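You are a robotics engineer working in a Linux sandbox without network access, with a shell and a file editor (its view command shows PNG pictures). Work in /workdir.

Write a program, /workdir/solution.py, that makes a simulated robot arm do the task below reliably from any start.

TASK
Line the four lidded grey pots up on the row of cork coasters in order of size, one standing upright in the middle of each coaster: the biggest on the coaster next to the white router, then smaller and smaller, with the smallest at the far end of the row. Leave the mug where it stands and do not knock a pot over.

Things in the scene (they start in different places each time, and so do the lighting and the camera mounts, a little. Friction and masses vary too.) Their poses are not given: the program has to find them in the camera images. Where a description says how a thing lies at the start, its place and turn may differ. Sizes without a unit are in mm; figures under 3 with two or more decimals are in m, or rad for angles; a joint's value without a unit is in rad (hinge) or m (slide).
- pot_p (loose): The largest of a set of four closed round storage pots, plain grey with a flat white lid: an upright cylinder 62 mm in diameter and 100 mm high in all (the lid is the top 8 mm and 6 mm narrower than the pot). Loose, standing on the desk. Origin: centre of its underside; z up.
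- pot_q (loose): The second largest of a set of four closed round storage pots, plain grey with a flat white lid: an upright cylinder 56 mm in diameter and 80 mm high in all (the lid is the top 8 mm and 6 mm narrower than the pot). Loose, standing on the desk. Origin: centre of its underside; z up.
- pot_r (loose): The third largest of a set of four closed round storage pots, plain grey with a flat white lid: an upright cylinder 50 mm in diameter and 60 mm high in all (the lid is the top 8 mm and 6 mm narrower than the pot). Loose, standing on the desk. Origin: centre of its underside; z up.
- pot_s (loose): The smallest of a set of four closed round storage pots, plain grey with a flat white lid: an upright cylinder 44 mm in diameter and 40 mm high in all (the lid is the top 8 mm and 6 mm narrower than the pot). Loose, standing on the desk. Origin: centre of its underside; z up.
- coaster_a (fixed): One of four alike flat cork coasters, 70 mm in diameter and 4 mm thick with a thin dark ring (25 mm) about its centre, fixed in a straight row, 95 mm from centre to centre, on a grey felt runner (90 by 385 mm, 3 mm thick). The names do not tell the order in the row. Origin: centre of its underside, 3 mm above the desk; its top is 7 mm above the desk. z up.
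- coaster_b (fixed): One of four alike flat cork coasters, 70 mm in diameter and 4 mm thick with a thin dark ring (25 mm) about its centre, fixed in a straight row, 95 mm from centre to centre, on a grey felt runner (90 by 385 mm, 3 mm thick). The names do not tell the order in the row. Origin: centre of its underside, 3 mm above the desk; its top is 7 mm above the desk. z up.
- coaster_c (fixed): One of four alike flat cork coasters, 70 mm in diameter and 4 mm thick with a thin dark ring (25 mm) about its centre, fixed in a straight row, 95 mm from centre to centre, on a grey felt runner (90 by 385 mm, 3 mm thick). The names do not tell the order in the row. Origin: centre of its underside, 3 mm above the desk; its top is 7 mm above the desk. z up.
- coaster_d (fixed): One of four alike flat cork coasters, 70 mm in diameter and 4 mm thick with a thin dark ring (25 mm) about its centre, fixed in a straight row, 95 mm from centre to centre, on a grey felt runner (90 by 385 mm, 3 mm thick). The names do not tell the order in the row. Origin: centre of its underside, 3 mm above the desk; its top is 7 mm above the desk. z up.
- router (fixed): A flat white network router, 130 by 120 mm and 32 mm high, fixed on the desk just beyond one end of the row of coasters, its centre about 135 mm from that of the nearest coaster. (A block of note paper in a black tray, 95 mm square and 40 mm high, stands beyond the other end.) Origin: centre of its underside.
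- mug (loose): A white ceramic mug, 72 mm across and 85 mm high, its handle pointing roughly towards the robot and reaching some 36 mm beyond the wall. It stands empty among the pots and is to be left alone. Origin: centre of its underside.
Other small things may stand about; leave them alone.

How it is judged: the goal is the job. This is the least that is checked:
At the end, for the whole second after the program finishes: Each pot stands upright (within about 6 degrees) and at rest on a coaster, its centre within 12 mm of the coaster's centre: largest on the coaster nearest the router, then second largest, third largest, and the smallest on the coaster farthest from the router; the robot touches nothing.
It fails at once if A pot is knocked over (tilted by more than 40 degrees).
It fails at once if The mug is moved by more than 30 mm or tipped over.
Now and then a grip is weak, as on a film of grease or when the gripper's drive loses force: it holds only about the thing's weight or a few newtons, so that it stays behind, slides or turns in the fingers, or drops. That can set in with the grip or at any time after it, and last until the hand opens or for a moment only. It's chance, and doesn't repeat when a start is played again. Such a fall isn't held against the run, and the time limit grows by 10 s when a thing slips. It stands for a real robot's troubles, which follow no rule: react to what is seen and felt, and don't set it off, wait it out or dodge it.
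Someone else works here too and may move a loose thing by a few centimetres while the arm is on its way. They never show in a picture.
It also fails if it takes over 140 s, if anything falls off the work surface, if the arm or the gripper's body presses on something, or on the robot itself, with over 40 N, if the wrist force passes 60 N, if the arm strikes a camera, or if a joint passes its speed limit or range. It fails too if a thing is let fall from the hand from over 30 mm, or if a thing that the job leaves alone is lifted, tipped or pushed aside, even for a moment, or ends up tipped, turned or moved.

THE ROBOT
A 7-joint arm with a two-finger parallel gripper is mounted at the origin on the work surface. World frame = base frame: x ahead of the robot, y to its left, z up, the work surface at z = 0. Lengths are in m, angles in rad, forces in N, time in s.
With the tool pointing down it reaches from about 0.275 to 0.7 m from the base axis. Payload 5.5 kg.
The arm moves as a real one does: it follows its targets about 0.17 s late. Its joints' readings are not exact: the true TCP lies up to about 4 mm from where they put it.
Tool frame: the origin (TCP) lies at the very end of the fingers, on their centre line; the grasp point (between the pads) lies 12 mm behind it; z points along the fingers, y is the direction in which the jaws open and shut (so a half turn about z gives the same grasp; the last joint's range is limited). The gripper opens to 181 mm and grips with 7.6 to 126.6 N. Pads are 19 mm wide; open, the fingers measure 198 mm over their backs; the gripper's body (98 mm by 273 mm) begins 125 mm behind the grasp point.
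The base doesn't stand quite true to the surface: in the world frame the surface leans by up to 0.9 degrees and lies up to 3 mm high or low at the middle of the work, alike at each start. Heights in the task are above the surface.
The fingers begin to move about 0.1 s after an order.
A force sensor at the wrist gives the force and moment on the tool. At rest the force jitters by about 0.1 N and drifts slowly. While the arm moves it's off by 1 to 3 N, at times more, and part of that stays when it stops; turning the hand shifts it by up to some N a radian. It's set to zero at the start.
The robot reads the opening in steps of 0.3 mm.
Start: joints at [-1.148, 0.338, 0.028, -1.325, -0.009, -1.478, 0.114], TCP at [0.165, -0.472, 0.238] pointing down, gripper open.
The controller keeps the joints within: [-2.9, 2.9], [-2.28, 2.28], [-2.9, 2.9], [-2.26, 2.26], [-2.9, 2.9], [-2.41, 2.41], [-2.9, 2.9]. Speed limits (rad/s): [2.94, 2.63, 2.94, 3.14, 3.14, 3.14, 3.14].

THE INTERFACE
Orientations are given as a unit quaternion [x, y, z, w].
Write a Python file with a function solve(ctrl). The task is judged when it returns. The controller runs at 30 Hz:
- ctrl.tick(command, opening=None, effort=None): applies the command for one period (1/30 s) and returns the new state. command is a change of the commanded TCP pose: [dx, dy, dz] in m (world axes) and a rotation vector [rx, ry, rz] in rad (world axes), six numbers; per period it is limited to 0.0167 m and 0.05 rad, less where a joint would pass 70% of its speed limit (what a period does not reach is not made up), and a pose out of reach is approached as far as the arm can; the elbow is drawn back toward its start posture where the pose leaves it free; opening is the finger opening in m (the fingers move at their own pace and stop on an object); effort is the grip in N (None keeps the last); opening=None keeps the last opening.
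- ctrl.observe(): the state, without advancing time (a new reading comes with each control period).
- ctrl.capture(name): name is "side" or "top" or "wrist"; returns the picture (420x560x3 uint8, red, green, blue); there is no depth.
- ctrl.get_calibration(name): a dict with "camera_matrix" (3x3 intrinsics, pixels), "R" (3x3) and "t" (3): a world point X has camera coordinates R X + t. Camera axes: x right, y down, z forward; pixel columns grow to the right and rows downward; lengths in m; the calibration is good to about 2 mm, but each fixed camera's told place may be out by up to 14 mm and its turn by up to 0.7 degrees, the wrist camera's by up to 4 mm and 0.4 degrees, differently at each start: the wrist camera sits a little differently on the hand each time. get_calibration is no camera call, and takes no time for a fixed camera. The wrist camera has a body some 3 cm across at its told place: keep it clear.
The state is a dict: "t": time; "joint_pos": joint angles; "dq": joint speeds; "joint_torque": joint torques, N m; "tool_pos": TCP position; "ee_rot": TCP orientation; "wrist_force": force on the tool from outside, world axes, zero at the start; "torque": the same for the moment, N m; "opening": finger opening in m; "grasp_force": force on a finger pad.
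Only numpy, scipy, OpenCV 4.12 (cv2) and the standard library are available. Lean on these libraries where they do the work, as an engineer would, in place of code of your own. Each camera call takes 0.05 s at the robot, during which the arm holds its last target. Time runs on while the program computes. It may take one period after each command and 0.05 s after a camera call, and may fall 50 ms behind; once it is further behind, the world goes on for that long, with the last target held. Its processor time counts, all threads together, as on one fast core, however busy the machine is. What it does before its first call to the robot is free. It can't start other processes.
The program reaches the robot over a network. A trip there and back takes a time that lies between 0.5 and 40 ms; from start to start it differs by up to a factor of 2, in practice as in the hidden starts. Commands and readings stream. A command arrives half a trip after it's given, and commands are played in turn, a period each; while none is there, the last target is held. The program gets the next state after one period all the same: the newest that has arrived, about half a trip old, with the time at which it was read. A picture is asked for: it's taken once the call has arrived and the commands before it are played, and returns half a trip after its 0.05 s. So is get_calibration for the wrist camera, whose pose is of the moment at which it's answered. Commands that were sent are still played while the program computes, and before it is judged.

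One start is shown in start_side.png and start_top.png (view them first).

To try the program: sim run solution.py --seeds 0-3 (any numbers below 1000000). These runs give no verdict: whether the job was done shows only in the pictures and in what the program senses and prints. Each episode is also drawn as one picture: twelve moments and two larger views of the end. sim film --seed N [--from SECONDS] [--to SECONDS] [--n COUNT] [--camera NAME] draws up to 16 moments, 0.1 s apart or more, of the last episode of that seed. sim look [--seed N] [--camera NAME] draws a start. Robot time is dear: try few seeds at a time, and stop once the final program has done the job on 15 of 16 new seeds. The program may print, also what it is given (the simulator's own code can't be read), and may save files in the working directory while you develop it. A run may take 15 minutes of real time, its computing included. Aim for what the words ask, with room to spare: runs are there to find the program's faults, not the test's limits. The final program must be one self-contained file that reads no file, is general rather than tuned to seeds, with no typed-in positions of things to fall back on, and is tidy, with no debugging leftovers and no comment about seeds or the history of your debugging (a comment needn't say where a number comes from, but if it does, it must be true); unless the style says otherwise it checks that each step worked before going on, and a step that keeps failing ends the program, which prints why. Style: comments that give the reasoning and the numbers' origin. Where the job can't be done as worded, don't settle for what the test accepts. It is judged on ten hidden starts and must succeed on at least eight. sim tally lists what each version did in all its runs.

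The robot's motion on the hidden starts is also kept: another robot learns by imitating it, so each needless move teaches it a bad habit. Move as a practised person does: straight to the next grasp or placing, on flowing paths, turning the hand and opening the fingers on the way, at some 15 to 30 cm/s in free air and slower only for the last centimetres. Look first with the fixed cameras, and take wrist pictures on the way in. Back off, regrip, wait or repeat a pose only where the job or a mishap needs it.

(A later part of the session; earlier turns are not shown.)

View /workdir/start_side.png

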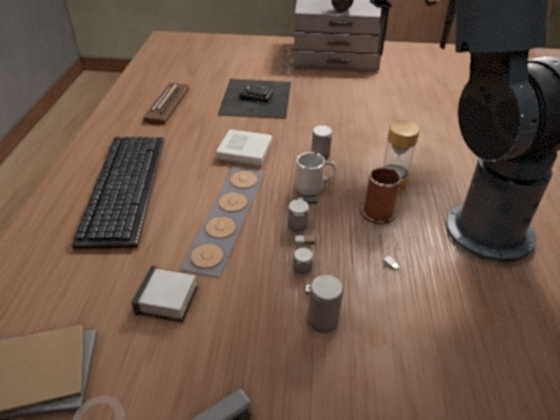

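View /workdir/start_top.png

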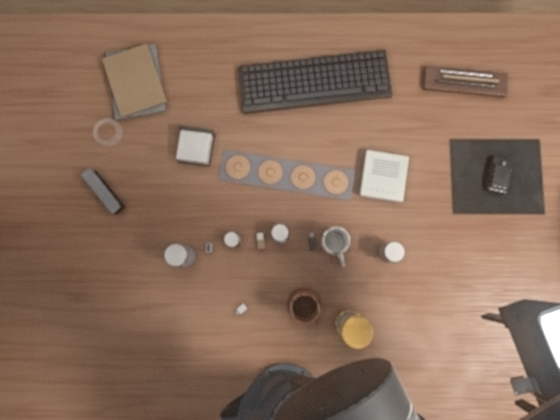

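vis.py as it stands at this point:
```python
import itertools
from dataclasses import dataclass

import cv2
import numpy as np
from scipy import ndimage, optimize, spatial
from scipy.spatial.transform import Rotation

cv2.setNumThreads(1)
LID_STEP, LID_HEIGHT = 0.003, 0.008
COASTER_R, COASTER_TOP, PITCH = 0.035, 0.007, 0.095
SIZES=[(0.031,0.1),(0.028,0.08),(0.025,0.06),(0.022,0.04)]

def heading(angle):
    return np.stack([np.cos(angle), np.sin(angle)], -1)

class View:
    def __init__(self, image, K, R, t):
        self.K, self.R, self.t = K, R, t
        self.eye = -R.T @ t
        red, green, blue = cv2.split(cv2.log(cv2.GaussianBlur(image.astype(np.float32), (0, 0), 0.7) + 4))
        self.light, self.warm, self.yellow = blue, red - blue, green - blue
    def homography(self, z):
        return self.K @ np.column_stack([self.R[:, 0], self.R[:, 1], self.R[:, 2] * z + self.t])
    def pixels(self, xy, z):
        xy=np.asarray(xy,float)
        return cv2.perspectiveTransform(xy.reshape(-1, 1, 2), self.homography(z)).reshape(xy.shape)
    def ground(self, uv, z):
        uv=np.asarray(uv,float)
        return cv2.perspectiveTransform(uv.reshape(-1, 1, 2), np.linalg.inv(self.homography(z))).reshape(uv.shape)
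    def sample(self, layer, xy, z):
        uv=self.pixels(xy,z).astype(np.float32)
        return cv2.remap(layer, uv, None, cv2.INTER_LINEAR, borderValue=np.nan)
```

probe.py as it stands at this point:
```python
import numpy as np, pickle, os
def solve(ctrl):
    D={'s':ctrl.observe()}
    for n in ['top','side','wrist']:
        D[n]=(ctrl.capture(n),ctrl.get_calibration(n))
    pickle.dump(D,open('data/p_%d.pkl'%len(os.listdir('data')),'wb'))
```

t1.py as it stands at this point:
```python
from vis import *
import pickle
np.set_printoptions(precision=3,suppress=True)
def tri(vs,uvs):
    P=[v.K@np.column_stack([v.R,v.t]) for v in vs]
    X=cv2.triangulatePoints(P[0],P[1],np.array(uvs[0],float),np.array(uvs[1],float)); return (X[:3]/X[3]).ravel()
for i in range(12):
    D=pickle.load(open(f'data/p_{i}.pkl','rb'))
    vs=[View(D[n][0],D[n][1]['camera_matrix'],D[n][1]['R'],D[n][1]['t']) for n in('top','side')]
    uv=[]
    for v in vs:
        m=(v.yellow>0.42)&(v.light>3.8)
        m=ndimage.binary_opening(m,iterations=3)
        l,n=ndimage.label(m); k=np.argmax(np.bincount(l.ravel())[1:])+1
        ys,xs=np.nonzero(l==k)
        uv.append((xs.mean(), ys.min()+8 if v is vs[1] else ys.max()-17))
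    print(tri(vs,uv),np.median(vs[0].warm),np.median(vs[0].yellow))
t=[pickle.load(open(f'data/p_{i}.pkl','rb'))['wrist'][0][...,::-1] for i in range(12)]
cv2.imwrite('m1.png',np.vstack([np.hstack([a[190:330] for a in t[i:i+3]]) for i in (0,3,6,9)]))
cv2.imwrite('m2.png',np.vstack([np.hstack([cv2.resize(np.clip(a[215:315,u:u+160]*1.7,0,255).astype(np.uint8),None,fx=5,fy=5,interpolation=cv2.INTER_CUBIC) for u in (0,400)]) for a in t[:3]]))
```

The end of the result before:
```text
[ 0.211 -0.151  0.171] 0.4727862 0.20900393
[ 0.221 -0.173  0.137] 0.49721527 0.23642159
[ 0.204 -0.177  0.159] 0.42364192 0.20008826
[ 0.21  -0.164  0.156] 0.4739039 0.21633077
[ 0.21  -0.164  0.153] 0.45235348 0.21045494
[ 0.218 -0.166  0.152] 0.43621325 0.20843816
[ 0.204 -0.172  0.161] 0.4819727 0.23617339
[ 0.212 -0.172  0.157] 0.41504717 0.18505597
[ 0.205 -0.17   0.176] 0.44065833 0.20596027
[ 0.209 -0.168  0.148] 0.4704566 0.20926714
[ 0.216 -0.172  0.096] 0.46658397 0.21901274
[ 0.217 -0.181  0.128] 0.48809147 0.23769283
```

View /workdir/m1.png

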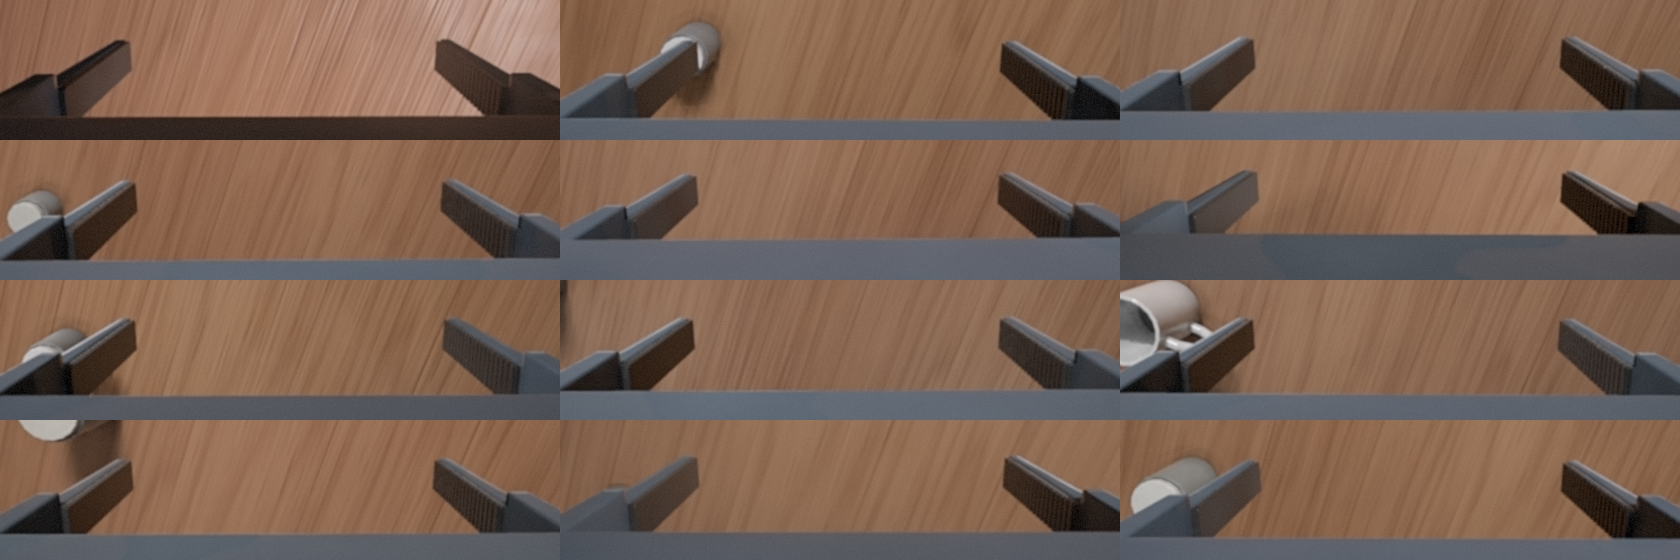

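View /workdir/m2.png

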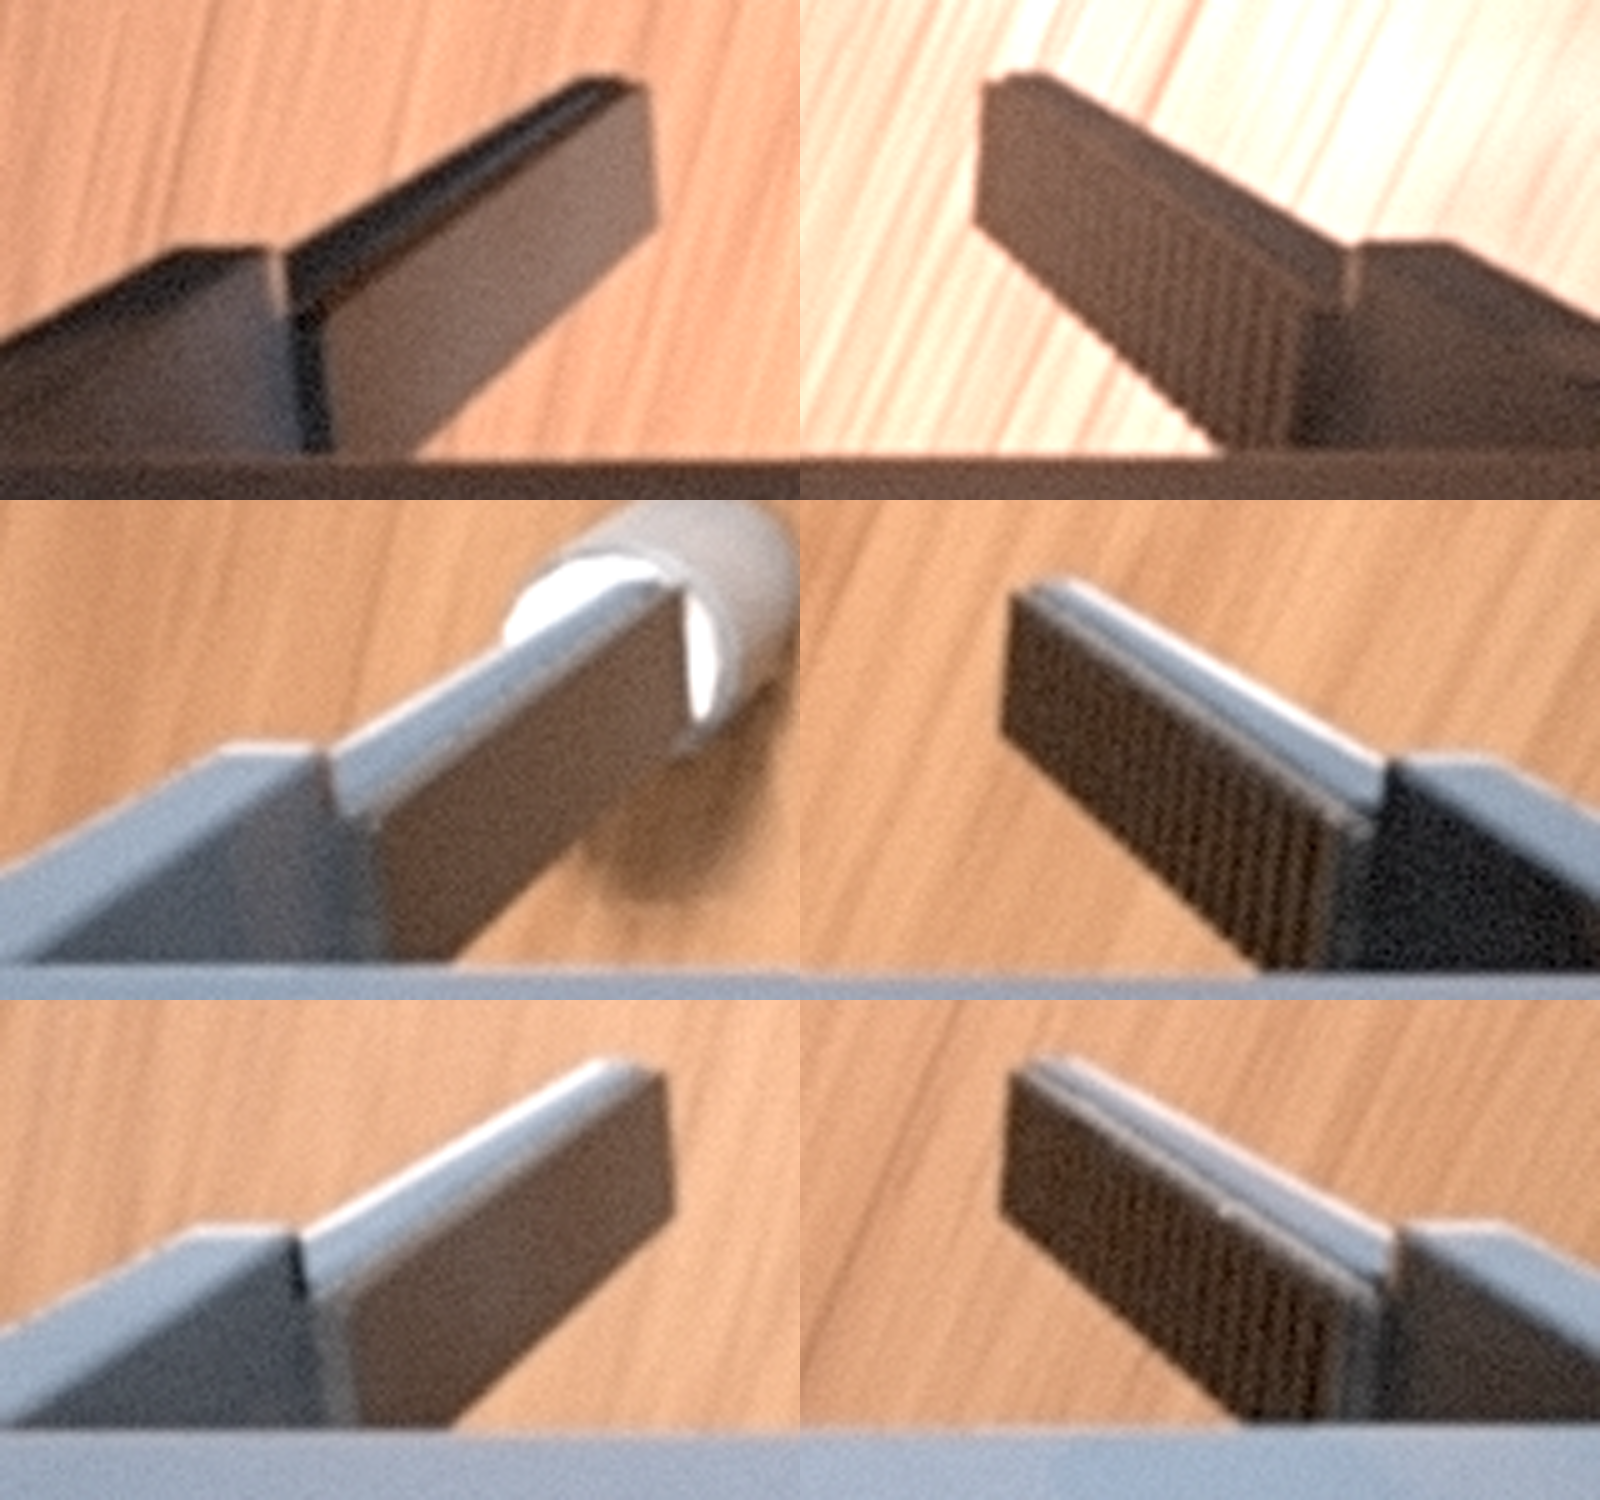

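```bash
cd /workdir; cat > vis.py <<'E'
import itertools
from collections import deque
from dataclasses import dataclass
from functools import cache

import cv2
import numpy as np
from scipy import ndimage, optimize, spatial
from scipy.spatial.transform import Rotation

cv2.setNumThreads(1)  # processor time is charged for all threads together

# Sizes from the task description, in m.
POT_SIZES = [(0.031, 0.100), (0.028, 0.080), (0.025, 0.060), (0.022, 0.040)]  # radius, height
LID_INSET, LID_HEIGHT = 0.003, 0.008
COASTER_RADIUS, COASTER_TOP = 0.035, 0.007
COASTER_STEPS = 0.095 * (np.arange(4) - 1.5)  # along the row, from its middle
RUNNER_HALF = np.array([0.1925, 0.045])
END_BLOCK_STEP = COASTER_STEPS[-1] + 0.135  # router or note block, from the row's middle
MUG_RADIUS, MUG_HEIGHT, MUG_HANDLE = 0.036, 0.085, 0.036
REACH = (0.275, 0.70)


class Failure(Exception):
    """A step that cannot be made to work; the text says why."""


def heading(angle):
    return np.stack([np.cos(angle), np.sin(angle)], -1)


def frame(angle):
    """Rows: the unit vectors along and to the left of a heading."""
    return heading(np.array([angle, angle + np.pi / 2]))


def lifted(xy, z):
    """Points of the plane, given a height."""
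    xy = np.asarray(xy, float)
    return np.concatenate([xy, np.broadcast_to(z, xy.shape[:-1])[..., None]], -1)


CIRCLE = heading(np.linspace(0, 2 * np.pi, 48, endpoint=False))


class View:
    """A picture with its camera's pose.

    The layers are logarithms, so that shadows shift them or leave them alone. Wood and cork are
    high in `warm` (red over blue) and everything grey or white is near zero in it.
    """

    def __init__(self, image, camera_matrix, R, t):
        self.K, self.R, self.t = np.asarray(camera_matrix), np.asarray(R), np.asarray(t)
        self.eye = -self.R.T @ self.t
        smooth = cv2.GaussianBlur(image.astype(np.float32), (0, 0), 0.7)
        self.red, self.green, self.blue = cv2.split(cv2.log(smooth + 4))
        self.warm = self.red - self.blue

    def project(self, points):
        rays = (points @ self.R.T + self.t) @ self.K.T
        return rays[..., :2] / rays[..., 2:]

    def on_plane(self, pixels, z):
        """Where the rays through some pixels meet the height z."""
        rays = lifted(pixels, 1.0) @ np.linalg.inv(self.K).T @ self.R
        return self.eye[:2] + rays[..., :2] * (z - self.eye[2]) / rays[..., 2:]

    def sample(self, layer, points):
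        return read(layer, self.project(points))


def read(layer, pixels):
    return cv2.remap(layer, pixels.astype(np.float32), None, cv2.INTER_LINEAR, borderMode=cv2.BORDER_REPLICATE)


def grid(half, step):
    """A grid of plane points about the origin."""
    half = np.broadcast_to(half, 2)
    axes = [np.arange(-round(h / step), round(h / step) + 1) * step for h in half]
    return np.stack(np.meshgrid(*axes, indexing="ij"), -1)


def fit_outline(view, layer, outline, guess, reaches, contrast, usable=None):
    """Fit a model's outline to the edges in a picture.

    outline(parameters) gives curves of world points that run counter-clockwise, as the camera
    sees them, around a region where `layer` is high. The steepest fall is sought across the
    curves within each reach (pixels) in turn. Returns the parameters and, for each point, whether
    a fall of `contrast` per pixel lies within a pixel of it.
    """
    parameters = np.array(guess, float)
    for reach in reaches:
        points = outline(parameters)
        pixels = view.project(points)
        along = np.gradient(pixels, axis=-2).reshape(-1, 2)
        pixels = pixels.reshape(-1, 2)
        outward = along[:, ::-1] * [-1, 1] / np.linalg.norm(along, axis=1, keepdims=True)
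        steps = np.arange(-reach, reach + 0.1, 0.25)
        rays = pixels[:, None] + steps[:, None] * outward[:, None]
        fall = read(layer, rays - outward[:, None] / 2) - read(layer, rays + outward[:, None] / 2)
        fall = ndimage.gaussian_filter1d(fall, 2, axis=1)
        edges = pixels + steps[fall.argmax(1), None] * outward
        seen = (fall.max(1) > contrast) & np.all((edges > 2) & (edges < np.array(layer.shape[::-1]) - 3), 1)
        if usable is not None:
            seen &= usable(points.reshape(-1, 3))
        if seen.sum() < 8:
            return parameters, np.zeros_like(seen)

        def misses(p):
            return ((view.project(outline(p)).reshape(-1, 2) - edges) * outward).sum(1)

        parameters = optimize.least_squares(lambda p: misses(p)[seen], parameters, loss="cauchy",
                                            f_scale=max(0.5, reach / 6), x_scale="jac", ftol=1e-3, max_nfev=12).x
    return parameters, seen & (np.abs(misses(parameters)) < 1)


def coaster_centres(row):
    return row[:2] + COASTER_STEPS[:, None] * heading(row[2])


def coaster_rims(row):
    return lifted(coaster_centres(row)[:, None] + COASTER_RADIUS * CIRCLE, COASTER_TOP)


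def find_row(view):
    """The row's middle and its heading from the router's end to the far end."""
    step = 0.005
    area = grid(REACH[1] + 0.1, step)[round((REACH[1] + 0.1) / step):]
    warm = view.sample(view.warm, lifted(area, COASTER_TOP))
    patch = grid(0.21, step)
    best = (-np.inf,)
    for angle in np.arange(0, np.pi, np.radians(4)):
        local = patch @ frame(angle).T
        cork = np.hypot(np.abs(local[..., :1] - COASTER_STEPS).min(-1), local[..., 1]) < COASTER_RADIUS
        felt = np.all(np.abs(local) < RUNNER_HALF, -1) & ~cork
        template = (cork / cork.sum() - felt / felt.sum()).astype(np.float32)
        score = cv2.filter2D(warm, -1, template)
        best = max(best, (score.max(), *area.reshape(-1, 2)[score.argmax()], angle))
    row, on_edge = fit_outline(view, view.warm, coaster_rims, best[1:], (3, 2), 0.03)
    if on_edge.mean() < 0.5:
        raise Failure("the row of coasters is not to be seen")
    face = grid(0.055, step)
    white = []
    for end in (-1, 1):
        points = lifted(row[:2] + (face + [end * END_BLOCK_STEP, 0]) @ frame(row[2]), 0.032)
        light = view.sample(view.blue, points)
        white.append(np.mean((view.sample(view.warm, points) < np.median(warm) / 2) & (light > np.percentile(light, 80) - 0.4)))
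    print('row',row,best[0],on_edge.mean(),white)
    return row + [0, 0, np.pi * (white[1] > white[0])]

def find_round(view):
    wood=np.median(view.warm)
    grey=view.warm<0.55*wood
    depth=cv2.distanceTransform(grey.astype(np.uint8),cv2.DIST_L2,5)
    peaks=(depth==ndimage.maximum_filter(depth,11))&(depth>4)
    lab,n=ndimage.label(ndimage.binary_dilation(peaks,iterations=2))
    out=[]
    for v,u in ndimage.center_of_mass(peaks,lab,range(1,n+1)):
        xy=view.on_plane(np.array([u,v]),0.07)
        r=depth[round(v),round(u)]*(view.eye[2]-0.07)/view.K[0,0]
        if not (0.016<r<0.045 and 0.23<np.hypot(*xy)<0.75): continue
        p,ok=fit_outline(view,view.blue,lambda p:lifted(p[:2]+p[2]*CIRCLE,0.07),[*xy,r],(4,2),0.04)
        lid=view.sample(view.blue,lifted(p[:2]+np.linspace(0,.75,5)[:,None,None]*p[2]*CIRCLE,0.07))
        rim=view.sample(view.blue,lifted(p[:2]+np.array([.87,1.3])[:,None,None]*p[2]*CIRCLE,0.07))
        print('  ',xy,'r %.1f'%(r*1e3),p*1e3,'ok %.2f std %.3f'%(ok.mean(),lid.std()),np.median(rim,1)-np.median(lid))
E
cat > t1.py <<'E'
from vis import *
import pickle,time
np.set_printoptions(precision=3,suppress=True)
for i in range(12):
    D=pickle.load(open(f'data/p_{i}.pkl','rb'))
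    v=View(D['top'][0],**D['top'][1]); t=time.time()
    row=find_row(v);print(time.time()-t); find_round(v)
E
python3 t1.py
```

```text
row [0.619 0.082 1.788] 0.21398516 0.671875 [np.float64(0.5066162570888468), np.float64(0.7448015122873346)]
0.2290036678314209
   [ 0.695 -0.168] r 43.2 [ 694.83  -168.817   47.311] ok 0.48 std 0.008 [-0.035 -0.655]
   [ 0.645 -0.003] r 17.6 [645.437  -3.473  17.578] ok 0.00 std 0.020 [-0.065 -0.082]
   [0.627 0.083] r 17.1 [624.423  86.086  17.279] ok 0.27 std 0.032 [-0.055 -0.069]
   [0.609 0.17 ] r 17.1 [611.728 168.645  15.071] ok 0.35 std 0.020 [-0.059 -0.111]
   [ 0.599 -0.013] r 18.7 [620.229  -9.451  42.714] ok 0.21 std 0.031 [-0.029 -0.133]
   [0.579 0.072] r 18.7 [590.223  73.63   30.058] ok 0.29 std 0.030 [-0.026 -0.078]
   [0.561 0.159] r 17.1 [563.099 152.691  20.513] ok 0.29 std 0.029 [-0.042 -0.075]
   [0.51 0.08] r 20.8 [512.275  81.414  20.723] ok 0.98 std 0.030 [-0.2   -0.903]
   [ 0.502 -0.193] r 24.5 [ 502.716 -192.68    23.861] ok 0.90 std 0.018 [-0.155 -0.682]
   [0.496 0.509] r 18.7 [496.269 507.857  17.827] ok 0.44 std 0.033 [-0.038 -0.339]
   [0.49  0.453] r 18.7 [489.277 445.006  17.679] ok 0.67 std 0.034 [-0.13  -0.529]
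   [0.413 0.1  ] r 30.9 [412.618 100.372  30.122] ok 1.00 std 0.020 [-0.116 -0.901]
   [ 0.384 -0.184] r 28.3 [ 383.675 -185.205   27.333] ok 1.00 std 0.010 [-0.136 -0.657]
   [0.37  0.317] r 38.9 [370.104 319.597  38.396] ok 0.83 std 0.128 [ 0.33  -0.162]
row [ 0.614 -0.069  1.405] 0.23369896 0.7447916666666666 [np.float64(0.776937618147448), np.float64(0.4612476370510397)]
0.2706789970397949
   [0.637 0.02 ] r 18.9 [640.788  21.055  14.917] ok 0.31 std 0.018 [-0.047 -0.099]
   [ 0.622 -0.069] r 18.9 [626.275 -67.721  14.795] ok 0.33 std 0.015 [-0.047 -0.093]
   [ 0.607 -0.158] r 18.9 [ 608.798 -149.455   20.01 ] ok 0.35 std 0.022 [-0.021 -0.097]
   [0.592 0.028] r 19.4 [587.961  29.32   14.895] ok 0.33 std 0.014 [-0.05  -0.101]
   [0.542 0.483] r 18.9 [541.771 483.416  17.64 ] ok 0.38 std 0.029 [-0.035 -0.378]
   [ 0.577 -0.061] r 19.4 [571.217 -62.95   12.859] ok 0.38 std 0.013 [-0.032 -0.083]
   [ 0.562 -0.149] r 19.4 [ 560.531 -144.636   18.67 ] ok 0.42 std 0.028 [-0.049 -0.106]
   [0.537 0.224] r 20.5 [536.556 225.079  20.625] ok 1.00 std 0.032 [-0.186 -0.756]
   [ 0.486 -0.133] r 37.8 [ 487.071 -134.325   39.41 ] ok 0.92 std 0.149 [ 0.432 -0.059]
   [0.469 0.039] r 28.6 [470.584  39.858  27.989] ok 0.96 std 0.012 [-0.167 -0.941]
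   [0.424 0.189] r 32.4 [423.049 188.652  35.678] ok 0.62 std 0.093 [-0.347 -0.91 ]
   [ 0.319 -0.354] r 24.8 [ 318.683 -355.148   23.243] ok 1.00 std 0.017 [-0.162 -0.605]
row [ 0.623 -0.075  1.625] 0.23329324 0.9791666666666666 [np.float64(0.48015122873345933), np.float64(0.7599243856332704)]
0.28084301948547363
   [ 0.639 -0.158] r 18.9 [ 636.628 -153.541   19.765] ok 0.35 std 0.034 [-0.062 -0.166]
   [ 0.634 -0.07 ] r 18.9 [633.127 -64.199  19.338] ok 0.38 std 0.030 [-0.067 -0.177]
   [0.629 0.021] r 18.9 [627.416  26.726  19.289] ok 0.33 std 0.032 [-0.06  -0.173]
   [0.575 0.473] r 16.7 [575.826 474.261  17.583] ok 0.44 std 0.044 [-0.072 -0.327]
   [ 0.591 -0.161] r 19.4 [ 586.348 -160.953   17.947] ok 0.42 std 0.019 [-0.054 -0.132]
   [0.573 0.455] r 16.7 [573.29  456.753  17.512] ok 0.48 std 0.043 [-0.065 -0.306]
   [ 0.586 -0.07 ] r 19.4 [585.242 -64.454  21.123] ok 0.38 std 0.037 [-0.074 -0.195]
   [0.57  0.436] r 16.2 [570.651 437.857  17.592] ok 0.69 std 0.068 [-0.045 -0.377]
   [0.578 0.019] r 18.9 [577.257  19.448  17.491] ok 0.42 std 0.018 [-0.055 -0.153]
   [ 0.49  -0.007] r 37.2 [491.758  -5.156  39.122] ok 0.98 std 0.131 [ 0.308 -0.247]
   [ 0.475 -0.17 ] r 26.5 [ 474.761 -171.645   27.118] ok 1.00 std 0.007 [-0.11 -0.6 ]
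   [0.462 0.134] r 31.8 [463.772 136.221  31.526] ok 0.75 std 0.007 [-0.103 -0.806]
   [0.423 0.322] r 24.3 [424.622 329.128  23.148] ok 0.92 std 0.015 [-0.14 -0.66]
   [ 0.389 -0.249] r 20.5 [ 388.646 -248.779   20.169] ok 1.00 std 0.020 [-0.143 -0.582]
row [ 0.638 -0.027  1.351] 0.20197444 0.90625 [np.float64(0.44234404536862004), np.float64(0.7504725897920604)]
0.2522885799407959
   [0.664 0.058] r 18.9 [668.745  58.887  16.598] ok 0.25 std 0.020 [-0.047 -0.096]
   [ 0.646 -0.029] r 18.9 [646.267 -28.555  18.938] ok 0.00 std 0.023 [-0.06  -0.092]
   [ 0.626 -0.118] r 19.5 [ 627.811 -112.428   18.79 ] ok 0.31 std 0.025 [-0.042 -0.106]
   [0.619 0.066] r 19.5 [616.382  68.181  15.168] ok 0.38 std 0.017 [-0.041 -0.106]
   [ 0.606 -0.291] r 44.7 [ 603.196 -290.562   46.955] ok 0.58 std 0.006 [-0.03  -0.739]
   [ 0.599 -0.021] r 18.9 [595.342 -20.138  14.897] ok 0.44 std 0.018 [-0.04  -0.116]
   [ 0.582 -0.108] r 20.0 [ 582.251 -101.853   19.798] ok 0.35 std 0.028 [-0.067 -0.142]
   [0.535 0.485] r 16.8 [534.88  485.251  17.198] ok 0.42 std 0.039 [-0.061 -0.364]
   [ 0.479 -0.15 ] r 36.9 [ 479.656 -150.07    38.99 ] ok 0.90 std 0.095 [ 0.291 -0.113]
   [ 0.472 -0.005] r 31.5 [472.498  -5.589  30.964] ok 0.88 std 0.007 [-0.092 -0.979]
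   [0.466 0.143] r 27.9 [465.876 143.026  27.681] ok 0.79 std 0.013 [-0.119 -0.736]
   [0.428 0.298] r 23.7 [429.994 306.263  23.185] ok 0.96 std 0.015 [-0.145 -0.665]
   [ 0.408 -0.286] r 21.0 [ 408.045 -285.953   20.005] ok 1.00 std 0.021 [-0.156 -0.554]
   [-0.014 -0.685] r 40.5 [ -13.705 -684.705   40.541] ok 0.00 std 0.090 [-0.089 -0.061]
row [ 0.578 -0.006  1.695] 0.21096854 0.875 [np.float64(0.7542533081285444), np.float64(0.4763705103969754)]
0.25192880630493164
   [ 0.597 -0.09 ] r 17.1 [595.981 -85.169  18.485] ok 0.29 std 0.033 [-0.049 -0.141]
   [ 0.588 -0.003] r 18.7 [588.566  -0.466  16.384] ok 0.40 std 0.016 [-0.051 -0.119]
   [0.577 0.084] r 17.6 [576.174  88.667  16.374] ok 0.29 std 0.022 [-0.048 -0.128]
   [0.57  0.255] r 44.8 [568.514 254.508  46.812] ok 0.46 std 0.006 [-0.029 -0.73 ]
   [ 0.55  -0.097] r 18.7 [549.053 -96.645  15.792] ok 0.42 std 0.014 [-0.046 -0.12 ]
   [ 0.541 -0.009] r 19.2 [540.453  -3.162  18.727] ok 0.38 std 0.027 [-0.053 -0.138]
   [0.529 0.078] r 18.7 [526.885  77.816  13.991] ok 0.38 std 0.011 [-0.031 -0.105]
   [0.506 0.531] r 17.1 [505.803 532.076  17.786] ok 0.42 std 0.029 [-0.045 -0.346]
   [ 0.506 -0.182] r 19.7 [ 506.005 -180.82    19.761] ok 1.00 std 0.026 [-0.163 -0.605]
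   [0.48  0.509] r 18.7 [479.797 508.962  17.491] ok 0.42 std 0.030 [-0.038 -0.319]
   [0.469 0.118] r 23.4 [470.464 118.386  23.202] ok 0.88 std 0.014 [-0.143 -0.639]
   [0.464 0.494] r 17.6 [458.653 489.832  18.14 ] ok 0.46 std 0.039 [-0.055 -0.438]
   [ 0.464 -0.085] r 26.1 [464.03  -85.817  26.89 ] ok 1.00 std 0.009 [-0.125 -0.64 ]
   [ 0.393 -0.625] r 19.2 [ 393.499 -624.958   19.196] ok 0.00 std 0.035 [-0.016 -0.058]
   [0.385 0.327] r 37.3 [384.777 327.502  38.647] ok 0.62 std 0.216 [0.513 0.01 ]
   [ 0.383 -0.243] r 29.9 [ 384.053 -241.738   30.001] ok 1.00 std 0.006 [-0.098 -0.576]
   [ 0.111 -0.203] r 26.7 [ 114.12  -200.254   26.306] ok 0.17 std 0.049 [0.075 0.158]
   [ 0.063 -0.588] r 20.2 [  55.142 -589.461   24.632] ok 0.33 std 0.070 [-0.05  -0.024]
row [ 0.656 -0.044  1.747] 0.24924193 0.921875 [np.float64(0.4782608695652174), np.float64(0.7637051039697542)]
0.24557900428771973
   [ 0.678 -0.125] r 17.4 [ 678.034 -120.396   17.031] ok 0.35 std 0.029 [-0.047 -0.119]
   [ 0.662 -0.037] r 17.4 [665.827 -35.942  13.641] ok 0.42 std 0.015 [-0.043 -0.119]
   [0.647 0.05 ] r 17.4 [648.653  54.746  15.779] ok 0.33 std 0.019 [-0.053 -0.105]
   [ 0.629 -0.132] r 19.0 [ 625.665 -133.605   15.127] ok 0.42 std 0.020 [-0.041 -0.122]
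   [ 0.614 -0.044] r 18.5 [611.486 -44.264  15.373] ok 0.38 std 0.025 [-0.035 -0.092]
   [0.599 0.043] r 18.5 [595.602  41.46   14.961] ok 0.46 std 0.017 [-0.036 -0.116]
   [ 0.523 -0.225] r 36.4 [ 522.88  -225.842   38.29 ] ok 0.94 std 0.145 [0.433 0.045]
   [0.524 0.502] r 16.9 [523.612 501.638  16.049] ok 0.44 std 0.032 [-0.054 -0.326]
   [0.506 0.456] r 16.4 [506.167 456.295  15.647] ok 0.44 std 0.028 [-0.052 -0.302]
   [ 0.463 -0.104] r 28.0 [ 462.665 -105.163   27.17 ] ok 1.00 std 0.017 [-0.168 -0.944]
   [0.419 0.114] r 31.7 [419.355 115.685  30.376] ok 0.81 std 0.006 [-0.108 -0.706]
   [ 0.381 -0.197] r 23.2 [ 380.162 -198.434   22.647] ok 1.00 std 0.025 [-0.131 -0.676]
   [0.359 0.394] r 21.1 [359.765 396.779  19.729] ok 1.00 std 0.029 [-0.21  -0.865]
   [ 0.053 -0.597] r 28.5 [  49.57  -605.551   31.438] ok 0.42 std 0.223 [-0.027 -0.127]
   [-0.033 -0.424] r 39.1 [ -33.087 -424.018   39.105] ok 0.00 std 0.257 [-0.038 -0.032]
row [0.598 0.03  1.418] 0.20706902 0.921875 [np.float64(0.7466918714555766), np.float64(0.4669187145557656)]
0.22367143630981445
   [0.664 0.28 ] r 43.7 [660.707 281.411  47.904] ok 0.48 std 0.022 [-0.073 -0.879]
   [0.623 0.113] r 18.6 [623.653 119.243  19.188] ok 0.29 std 0.035 [-0.053 -0.142]
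   [0.608 0.025] r 19.2 [608.72   34.927  21.87 ] ok 0.25 std 0.053 [-0.048 -0.142]
   [ 0.594 -0.063] r 19.2 [593.986 -63.09   20.096] ok 0.19 std 0.028 [-0.066 -0.156]
   [0.576 0.119] r 19.2 [572.506 120.746  16.366] ok 0.48 std 0.023 [-0.05  -0.159]
   [0.562 0.033] r 18.6 [559.433  32.223  16.055] ok 0.50 std 0.017 [-0.05  -0.161]
   [ 0.549 -0.057] r 20.2 [545.041 -56.146  15.787] ok 0.50 std 0.018 [-0.047 -0.153]
   [0.488 0.496] r 17.0 [487.049 495.291  17.091] ok 0.42 std 0.036 [-0.045 -0.367]
   [0.497 0.106] r 27.1 [496.94  105.427  27.406] ok 0.90 std 0.012 [-0.137 -0.723]
   [0.427 0.207] r 20.2 [426.839 207.926  20.791] ok 1.00 std 0.033 [-0.218 -0.984]
   [ 0.426 -0.145] r 30.9 [ 426.977 -145.203   30.547] ok 1.00 std 0.008 [-0.121 -0.707]
   [ 0.373 -0.303] r 25.0 [ 373.255 -305.021   23.463] ok 1.00 std 0.018 [-0.153 -0.664]
   [0.351 0.275] r 38.3 [352.126 267.277  44.078] ok 0.60 std 0.218 [ 0.295 -0.235]
   [ 0.054 -0.61 ] r 21.8 [  47.892 -615.691   26.814] ok 0.58 std 0.084 [-0.144 -0.403]
   [-0.005 -0.717] r 39.9 [ -11.797 -716.248   37.668] ok 0.17 std 0.031 [-0.045 -0.04 ]
row [ 0.689 -0.05   1.575] 0.22652869 0.9427083333333334 [np.float64(0.44234404536862004), np.float64(0.7448015122873346)]
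0.2535851001739502
   [0.691 0.043] r 18.9 [692.236  50.184  19.68 ] ok 0.27 std 0.034 [-0.059 -0.136]
   [ 0.694 -0.047] r 18.4 [694.597 -41.854  18.043] ok 0.31 std 0.025 [-0.05 -0.13]
   [ 0.694 -0.137] r 18.4 [ 694.827 -133.816   17.531] ok 0.27 std 0.021 [-0.058 -0.129]
   [0.645 0.043] r 18.9 [643.287  46.396  17.628] ok 0.33 std 0.024 [-0.052 -0.126]
   [ 0.645 -0.046] r 18.9 [643.837 -43.489  18.174] ok 0.33 std 0.024 [-0.064 -0.132]
   [ 0.645 -0.136] r 18.9 [ 646.399 -130.203   20.002] ok 0.33 std 0.033 [-0.064 -0.156]
   [0.537 0.514] r 18.4 [536.004 513.224  16.818] ok 0.40 std 0.032 [-0.039 -0.294]
   [ 0.562 -0.236] r 21.0 [ 562.582 -236.938   20.464] ok 1.00 std 0.027 [-0.177 -0.632]
   [0.528 0.501] r 16.8 [526.911 500.132  17.128] ok 0.42 std 0.031 [-0.042 -0.336]
   [0.519 0.488] r 18.4 [519.174 489.045  16.98 ] ok 0.42 std 0.031 [-0.035 -0.301]
   [0.51  0.475] r 16.8 [501.32  462.622  17.593] ok 0.54 std 0.038 [-0.145 -0.506]
   [ 0.529 -0.068] r 30.5 [530.179 -66.926  30.629] ok 1.00 std 0.004 [-0.095 -0.66 ]
   [ 0.49  -0.364] r 27.9 [ 491.41  -362.913   26.896] ok 1.00 std 0.006 [-0.107 -0.542]
   [0.451 0.098] r 37.4 [451.768  98.452  39.302] ok 0.88 std 0.134 [ 0.37  -0.306]
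   [0.389 0.208] r 25.8 [389.416 209.965  23.807] ok 0.90 std 0.016 [-0.172 -0.89 ]
   [ 0.112 -0.207] r 34.2 [ 111.662 -207.4     34.201] ok 0.00 std 0.054 [0.016 0.197]
   [ 0.012 -0.676] r 39.0 [   7.457 -679.708   35.939] ok 0.00 std 0.045 [-0.074 -0.065]
row [0.607 0.038 1.883] 0.24245432 0.9895833333333334 [np.float64(0.45368620037807184), np.float64(0.7542533081285444)]
0.25719714164733887
   [ 0.714 -0.203] r 43.8 [ 712.139 -204.793   47.524] ok 0.46 std 0.009 [-0.027 -0.654]
   [ 0.645 -0.043] r 18.7 [642.832 -36.95   18.71 ] ok 0.35 std 0.030 [-0.062 -0.154]
   [0.617 0.043] r 18.7 [619.516  45.037  15.287] ok 0.38 std 0.014 [-0.045 -0.102]
   [ 0.599 -0.057] r 20.3 [597.078 -49.872  19.87 ] ok 0.38 std 0.030 [-0.057 -0.152]
   [0.588 0.128] r 18.7 [588.078 134.021  18.003] ok 0.31 std 0.027 [-0.058 -0.137]
   [0.571 0.029] r 20.3 [567.977  30.273  17.285] ok 0.35 std 0.020 [-0.064 -0.126]
   [0.534 0.5  ] r 18.7 [534.    500.957  17.76 ] ok 0.44 std 0.034 [-0.051 -0.407]
   [0.544 0.115] r 20.3 [540.799 119.003  19.176] ok 0.33 std 0.028 [-0.071 -0.164]
   [0.511 0.463] r 18.7 [509.955 462.212  17.52 ] ok 0.40 std 0.041 [-0.037 -0.38 ]
   [0.481 0.035] r 28.3 [482.317  35.295  27.475] ok 1.00 std 0.009 [-0.126 -0.738]
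   [ 0.429 -0.168] r 29.9 [ 428.954 -169.47    30.615] ok 1.00 std 0.005 [-0.104 -0.718]
   [ 0.407 -0.352] r 37.9 [ 408.764 -353.158   38.967] ok 0.94 std 0.176 [0.483 0.059]
   [0.381 0.213] r 24.6 [380.574 215.812  23.277] ok 0.88 std 0.015 [-0.159 -0.725]
   [0.316 0.312] r 21.4 [315.325 315.554  20.234] ok 0.94 std 0.025 [-0.194 -0.779]
   [-0.013 -0.74 ] r 28.3 [ -12.765 -739.733   28.333] ok 0.00 std 0.058 [-0.076 -0.071]
row [ 0.551 -0.11   1.544] 0.22579613 0.7604166666666666 [np.float64(0.7561436672967864), np.float64(0.44234404536862004)]
0.24949193000793457
   [0.587 0.153] r 43.1 [585.86  154.345  46.036] ok 0.48 std 0.010 [-0.023 -0.745]
   [ 0.568 -0.015] r 18.9 [569.867 -12.264  15.444] ok 0.29 std 0.019 [-0.043 -0.079]
   [ 0.565 -0.106] r 18.9 [543.236 -95.612  39.662] ok 0.27 std 0.034 [ 0.001 -0.07 ]
   [ 0.564 -0.195] r 18.9 [ 569.942 -200.439   11.121] ok 0.29 std 0.017 [-0.028 -0.077]
   [0.524 0.525] r 16.7 [523.99  523.056  16.713] ok 0.42 std 0.040 [-0.055 -0.294]
   [ 0.518 -0.014] r 18.9 [517.844  -9.491  17.219] ok 0.35 std 0.029 [-0.059 -0.103]
   [ 0.518 -0.104] r 19.4 [ 513.865 -101.583   15.398] ok 0.38 std 0.019 [-0.051 -0.095]
   [ 0.514 -0.193] r 18.9 [ 512.688 -190.597   16.033] ok 0.40 std 0.018 [-0.054 -0.091]
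   [0.437 0.072] r 23.7 [436.77   71.778  24.193] ok 1.00 std 0.027 [-0.175 -0.923]
   [ 0.421 -0.04 ] r 26.4 [422.291 -41.09   26.699] ok 1.00 std 0.010 [-0.136 -0.686]
   [0.378 0.213] r 20.5 [376.974 214.278  19.851] ok 1.00 std 0.023 [-0.172 -0.652]
   [0.354 0.332] r 39.3 [355.272 329.407  43.428] ok 0.48 std 0.211 [ 0.358 -0.215]
   [ 0.371 -0.424] r 30.2 [ 369.276 -426.21    29.816] ok 1.00 std 0.006 [-0.081 -0.569]
   [ 0.229 -0.591] r 28.6 [ 231.958 -595.248   24.803] ok 0.25 std 0.045 [-0.023 -0.04 ]
   [ 0.059 -0.591] r 19.9 [  51.148 -595.987   26.621] ok 0.46 std 0.057 [-0.07 -0.28]
row [ 0.653 -0.02   1.694] 0.21995072 0.90625 [np.float64(0.4839319470699433), np.float64(0.7466918714555766)]
0.25118541717529297
   [ 0.671 -0.104] r 17.2 [ 671.802 -100.798   17.839] ok 0.38 std 0.022 [-0.051 -0.103]
   [ 0.659 -0.015] r 17.2 [635.369 -12.967  44.589] ok 0.33 std 0.041 [-0.046 -0.136]
   [0.647 0.074] r 17.2 [651.184  79.496  18.313] ok 0.40 std 0.028 [-0.059 -0.107]
   [ 0.623 -0.11 ] r 18.8 [ 620.457 -105.649   18.71 ] ok 0.31 std 0.025 [-0.05  -0.103]
   [ 0.611 -0.021] r 18.8 [607.719 -21.531  15.913] ok 0.33 std 0.015 [-0.04  -0.095]
   [0.599 0.07 ] r 17.7 [600.216  74.413  19.523] ok 0.25 std 0.031 [-0.055 -0.109]
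   [0.55  0.499] r 17.2 [549.104 498.731  16.846] ok 0.42 std 0.031 [-0.056 -0.362]
   [0.53  0.472] r 17.2 [524.595 465.462  16.953] ok 0.67 std 0.043 [-0.164 -0.529]
   [0.466 0.15 ] r 30.1 [468.524 154.449  30.02 ] ok 0.94 std 0.011 [-0.105 -0.794]
   [ 0.445 -0.005] r 26.3 [447.062  -6.429  26.893] ok 1.00 std 0.028 [-0.134 -0.802]
   [ 0.439 -0.137] r 19.3 [ 438.761 -138.097   20.337] ok 1.00 std 0.028 [-0.184 -0.708]
   [0.417 0.313] r 39.2 [416.334 307.871  43.035] ok 0.50 std 0.175 [ 0.317 -0.31 ]
   [ 0.395 -0.264] r 23.6 [ 394.539 -264.576   23.298] ok 1.00 std 0.015 [-0.137 -0.554]
   [ 0.085 -0.61 ] r 23.1 [  86.803 -616.113   23.233] ok 0.35 std 0.099 [ 0.052 -0.015]
row [0.538 0.073 1.73 ] 0.21715866 0.8541666666666666 [np.float64(0.45746691871455575), np.float64(0.7448015122873346)]
0.24394893646240234
   [ 0.606 -0.183] r 44.8 [ 605.526 -183.718   47.026] ok 0.52 std 0.006 [-0.035 -0.703]
   [ 0.564 -0.017] r 19.4 [568.759 -16.01   15.77 ] ok 0.42 std 0.020 [-0.033 -0.122]
   [0.55  0.072] r 18.9 [554.092  72.157  15.401] ok 0.48 std 0.019 [-0.04  -0.128]
   [0.536 0.162] r 18.9 [538.36  162.098  15.887] ok 0.35 std 0.016 [-0.049 -0.146]
   [ 0.519 -0.022] r 20.0 [516.983 -16.513  20.581] ok 0.33 std 0.036 [-0.058 -0.165]
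   [0.5   0.522] r 17.3 [498.965 521.834  16.761] ok 0.44 std 0.032 [-0.056 -0.364]
   [0.503 0.065] r 19.4 [500.598  65.64   16.967] ok 0.40 std 0.018 [-0.052 -0.137]
   [0.49  0.154] r 19.4 [485.987 153.005  16.361] ok 0.35 std 0.017 [-0.043 -0.126]
   [ 0.42  -0.151] r 24.8 [ 420.645 -151.68    23.59 ] ok 1.00 std 0.014 [-0.136 -0.625]
   [ 0.416 -0.028] r 37.2 [416.51  -28.109  38.973] ok 0.98 std 0.099 [ 0.311 -0.325]
   [0.411 0.224] r 31.8 [412.216 226.786  30.238] ok 0.98 std 0.008 [-0.097 -0.725]
   [ 0.366 -0.316] r 27.5 [ 365.021 -316.601   26.839] ok 1.00 std 0.007 [-0.121 -0.605]
   [0.276 0.325] r 21.6 [276.164 328.162  20.209] ok 1.00 std 0.025 [-0.216 -0.919]
```

```bash
cd /workdir; python3 - <<'E'
s=open('vis.py').read()
s=s[:s.index('def find_round')].replace("    print('row',row,best[0],on_edge.mean(),white)\n","")
open('base.py','w').write(s)
E
cat base.py - > probe.py <<'E'
import pickle
def solve(ctrl):
    S=[ctrl.observe()]; P=[]; C=[]
    cal=ctrl.get_calibration('wrist'); first=ctrl.capture('wrist')
    top=View(ctrl.capture('top'),**ctrl.get_calibration('top'))
    row=find_row(top)
    s=S[0]; R=Rotation.from_quat(s['ee_rot']).as_matrix()
    mR=cal['R']@R; mt=cal['R']@s['tool_pos']+cal['t']
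    tgt=np.array([*s['tool_pos'],np.arctan2(R[1,0],R[0,0])])
    W=np.hanning(13)[1:-1]; W/=W.sum(); lead=deque([tgt.copy()]*11,11)
    def step(p,op=None,eff=None):
        lead.append(np.array(p,float)); n=W@np.array(lead); d=n-tgt; tgt[:]=n
        S.append(ctrl.tick([*d[:3],0,0,d[3]],op,eff)); C.append((S[-1]['t'],*n))
    def pic():
        a=ctrl.observe(); im=ctrl.capture('wrist'); b=ctrl.observe(); S.append(b); P.append((im,a,b))
        R=Rotation.from_quat(b['ee_rot']).as_matrix(); Rc=mR@R.T
        return View(im,cal['camera_matrix'],Rc,mt-Rc@b['tool_pos'])
    def go(p,v,op=None,every=0,rest=0,stop=None):
        a=lead[-1].copy(); p=np.array(p); n=int(np.linalg.norm((p-a)[:3])/v*30)+1
        for i in range(n+rest):
            step(a+(p-a)*min(1,(i+1)/n),op)
            if every and i%every==every-1: pic()
            if stop and stop(): return True
    c=coaster_centres(row); c=c[np.argsort(c[:,1])]
    go([*c[0],0.2,-1.57],0.25,0.085); go([*c[3],0.2,-1.57],0.25,every=6,rest=22); pic()
    xy=np.array([0.427,-0.145]); h=0.1
    go([*xy,0.15,-1.57],0.25,every=10,rest=22); v=pic()
    p,ok=fit_outline(v,v.blue,lambda p:lifted(p[:2]+0.028*CIRCLE,h),xy,(40,10,3),0.04); print(p,ok.mean())
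    if ok.mean()>0.5:
        go([*p,0.15,-1.57],0.1); go([*p,0.05,-1.57],0.12,every=8,rest=22); pic()
        for i in range(25): step(lead[-1],0.0,25)
        pic(); go([*p,0.09,-1.57],0.12,every=6,rest=15); go([*p,0.16,-1.57],0.2)
        go([*c[1],0.16,-1.57],0.25,every=8); go([*c[1],0.075,-1.57],0.12,every=8,rest=20); pic()
        f0=S[-1]['wrist_force'][2]
        print(go([*c[1],0.045,-1.57],0.02,rest=10,stop=lambda:S[-1]['wrist_force'][2]-f0>5))
        lead.extend([tgt.copy()]*11)
        for i in range(15): step(lead[-1])
        pic()
        for i in range(15): step(lead[-1],0.085)
        go([*c[1],0.18,-1.57],0.15,every=8,rest=15)
    pickle.dump(dict(S=S,P=P,C=C,cal=cal,first=first,row=row,mR=mR,mt=mt),open('data/motion.pkl','wb'))
E
sim run probe.py --seeds 6; ls pics
```

```text
seed 6: ran (19.72 s, 0.17 s of it while the program computed)
  peaks (forces smoothed over 0.04 s; joint_speed as a share of its limit): {'wrist_N': 3.66, 'joint_speed': 0.23}
  printed:
    [ 0.42992614 -0.13733572] 0.8541666666666666
    True
seed 6 drawn, picture: /workdir/pics/film_14_6.png
1 run
film_14_6.png
look_1.png
look_10.png
look_11.png
look_12.png
look_13.png
look_2.png
look_3.png
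look_4.png
look_5.png
look_6.png
look_7.png
look_8.png
look_9.png
```

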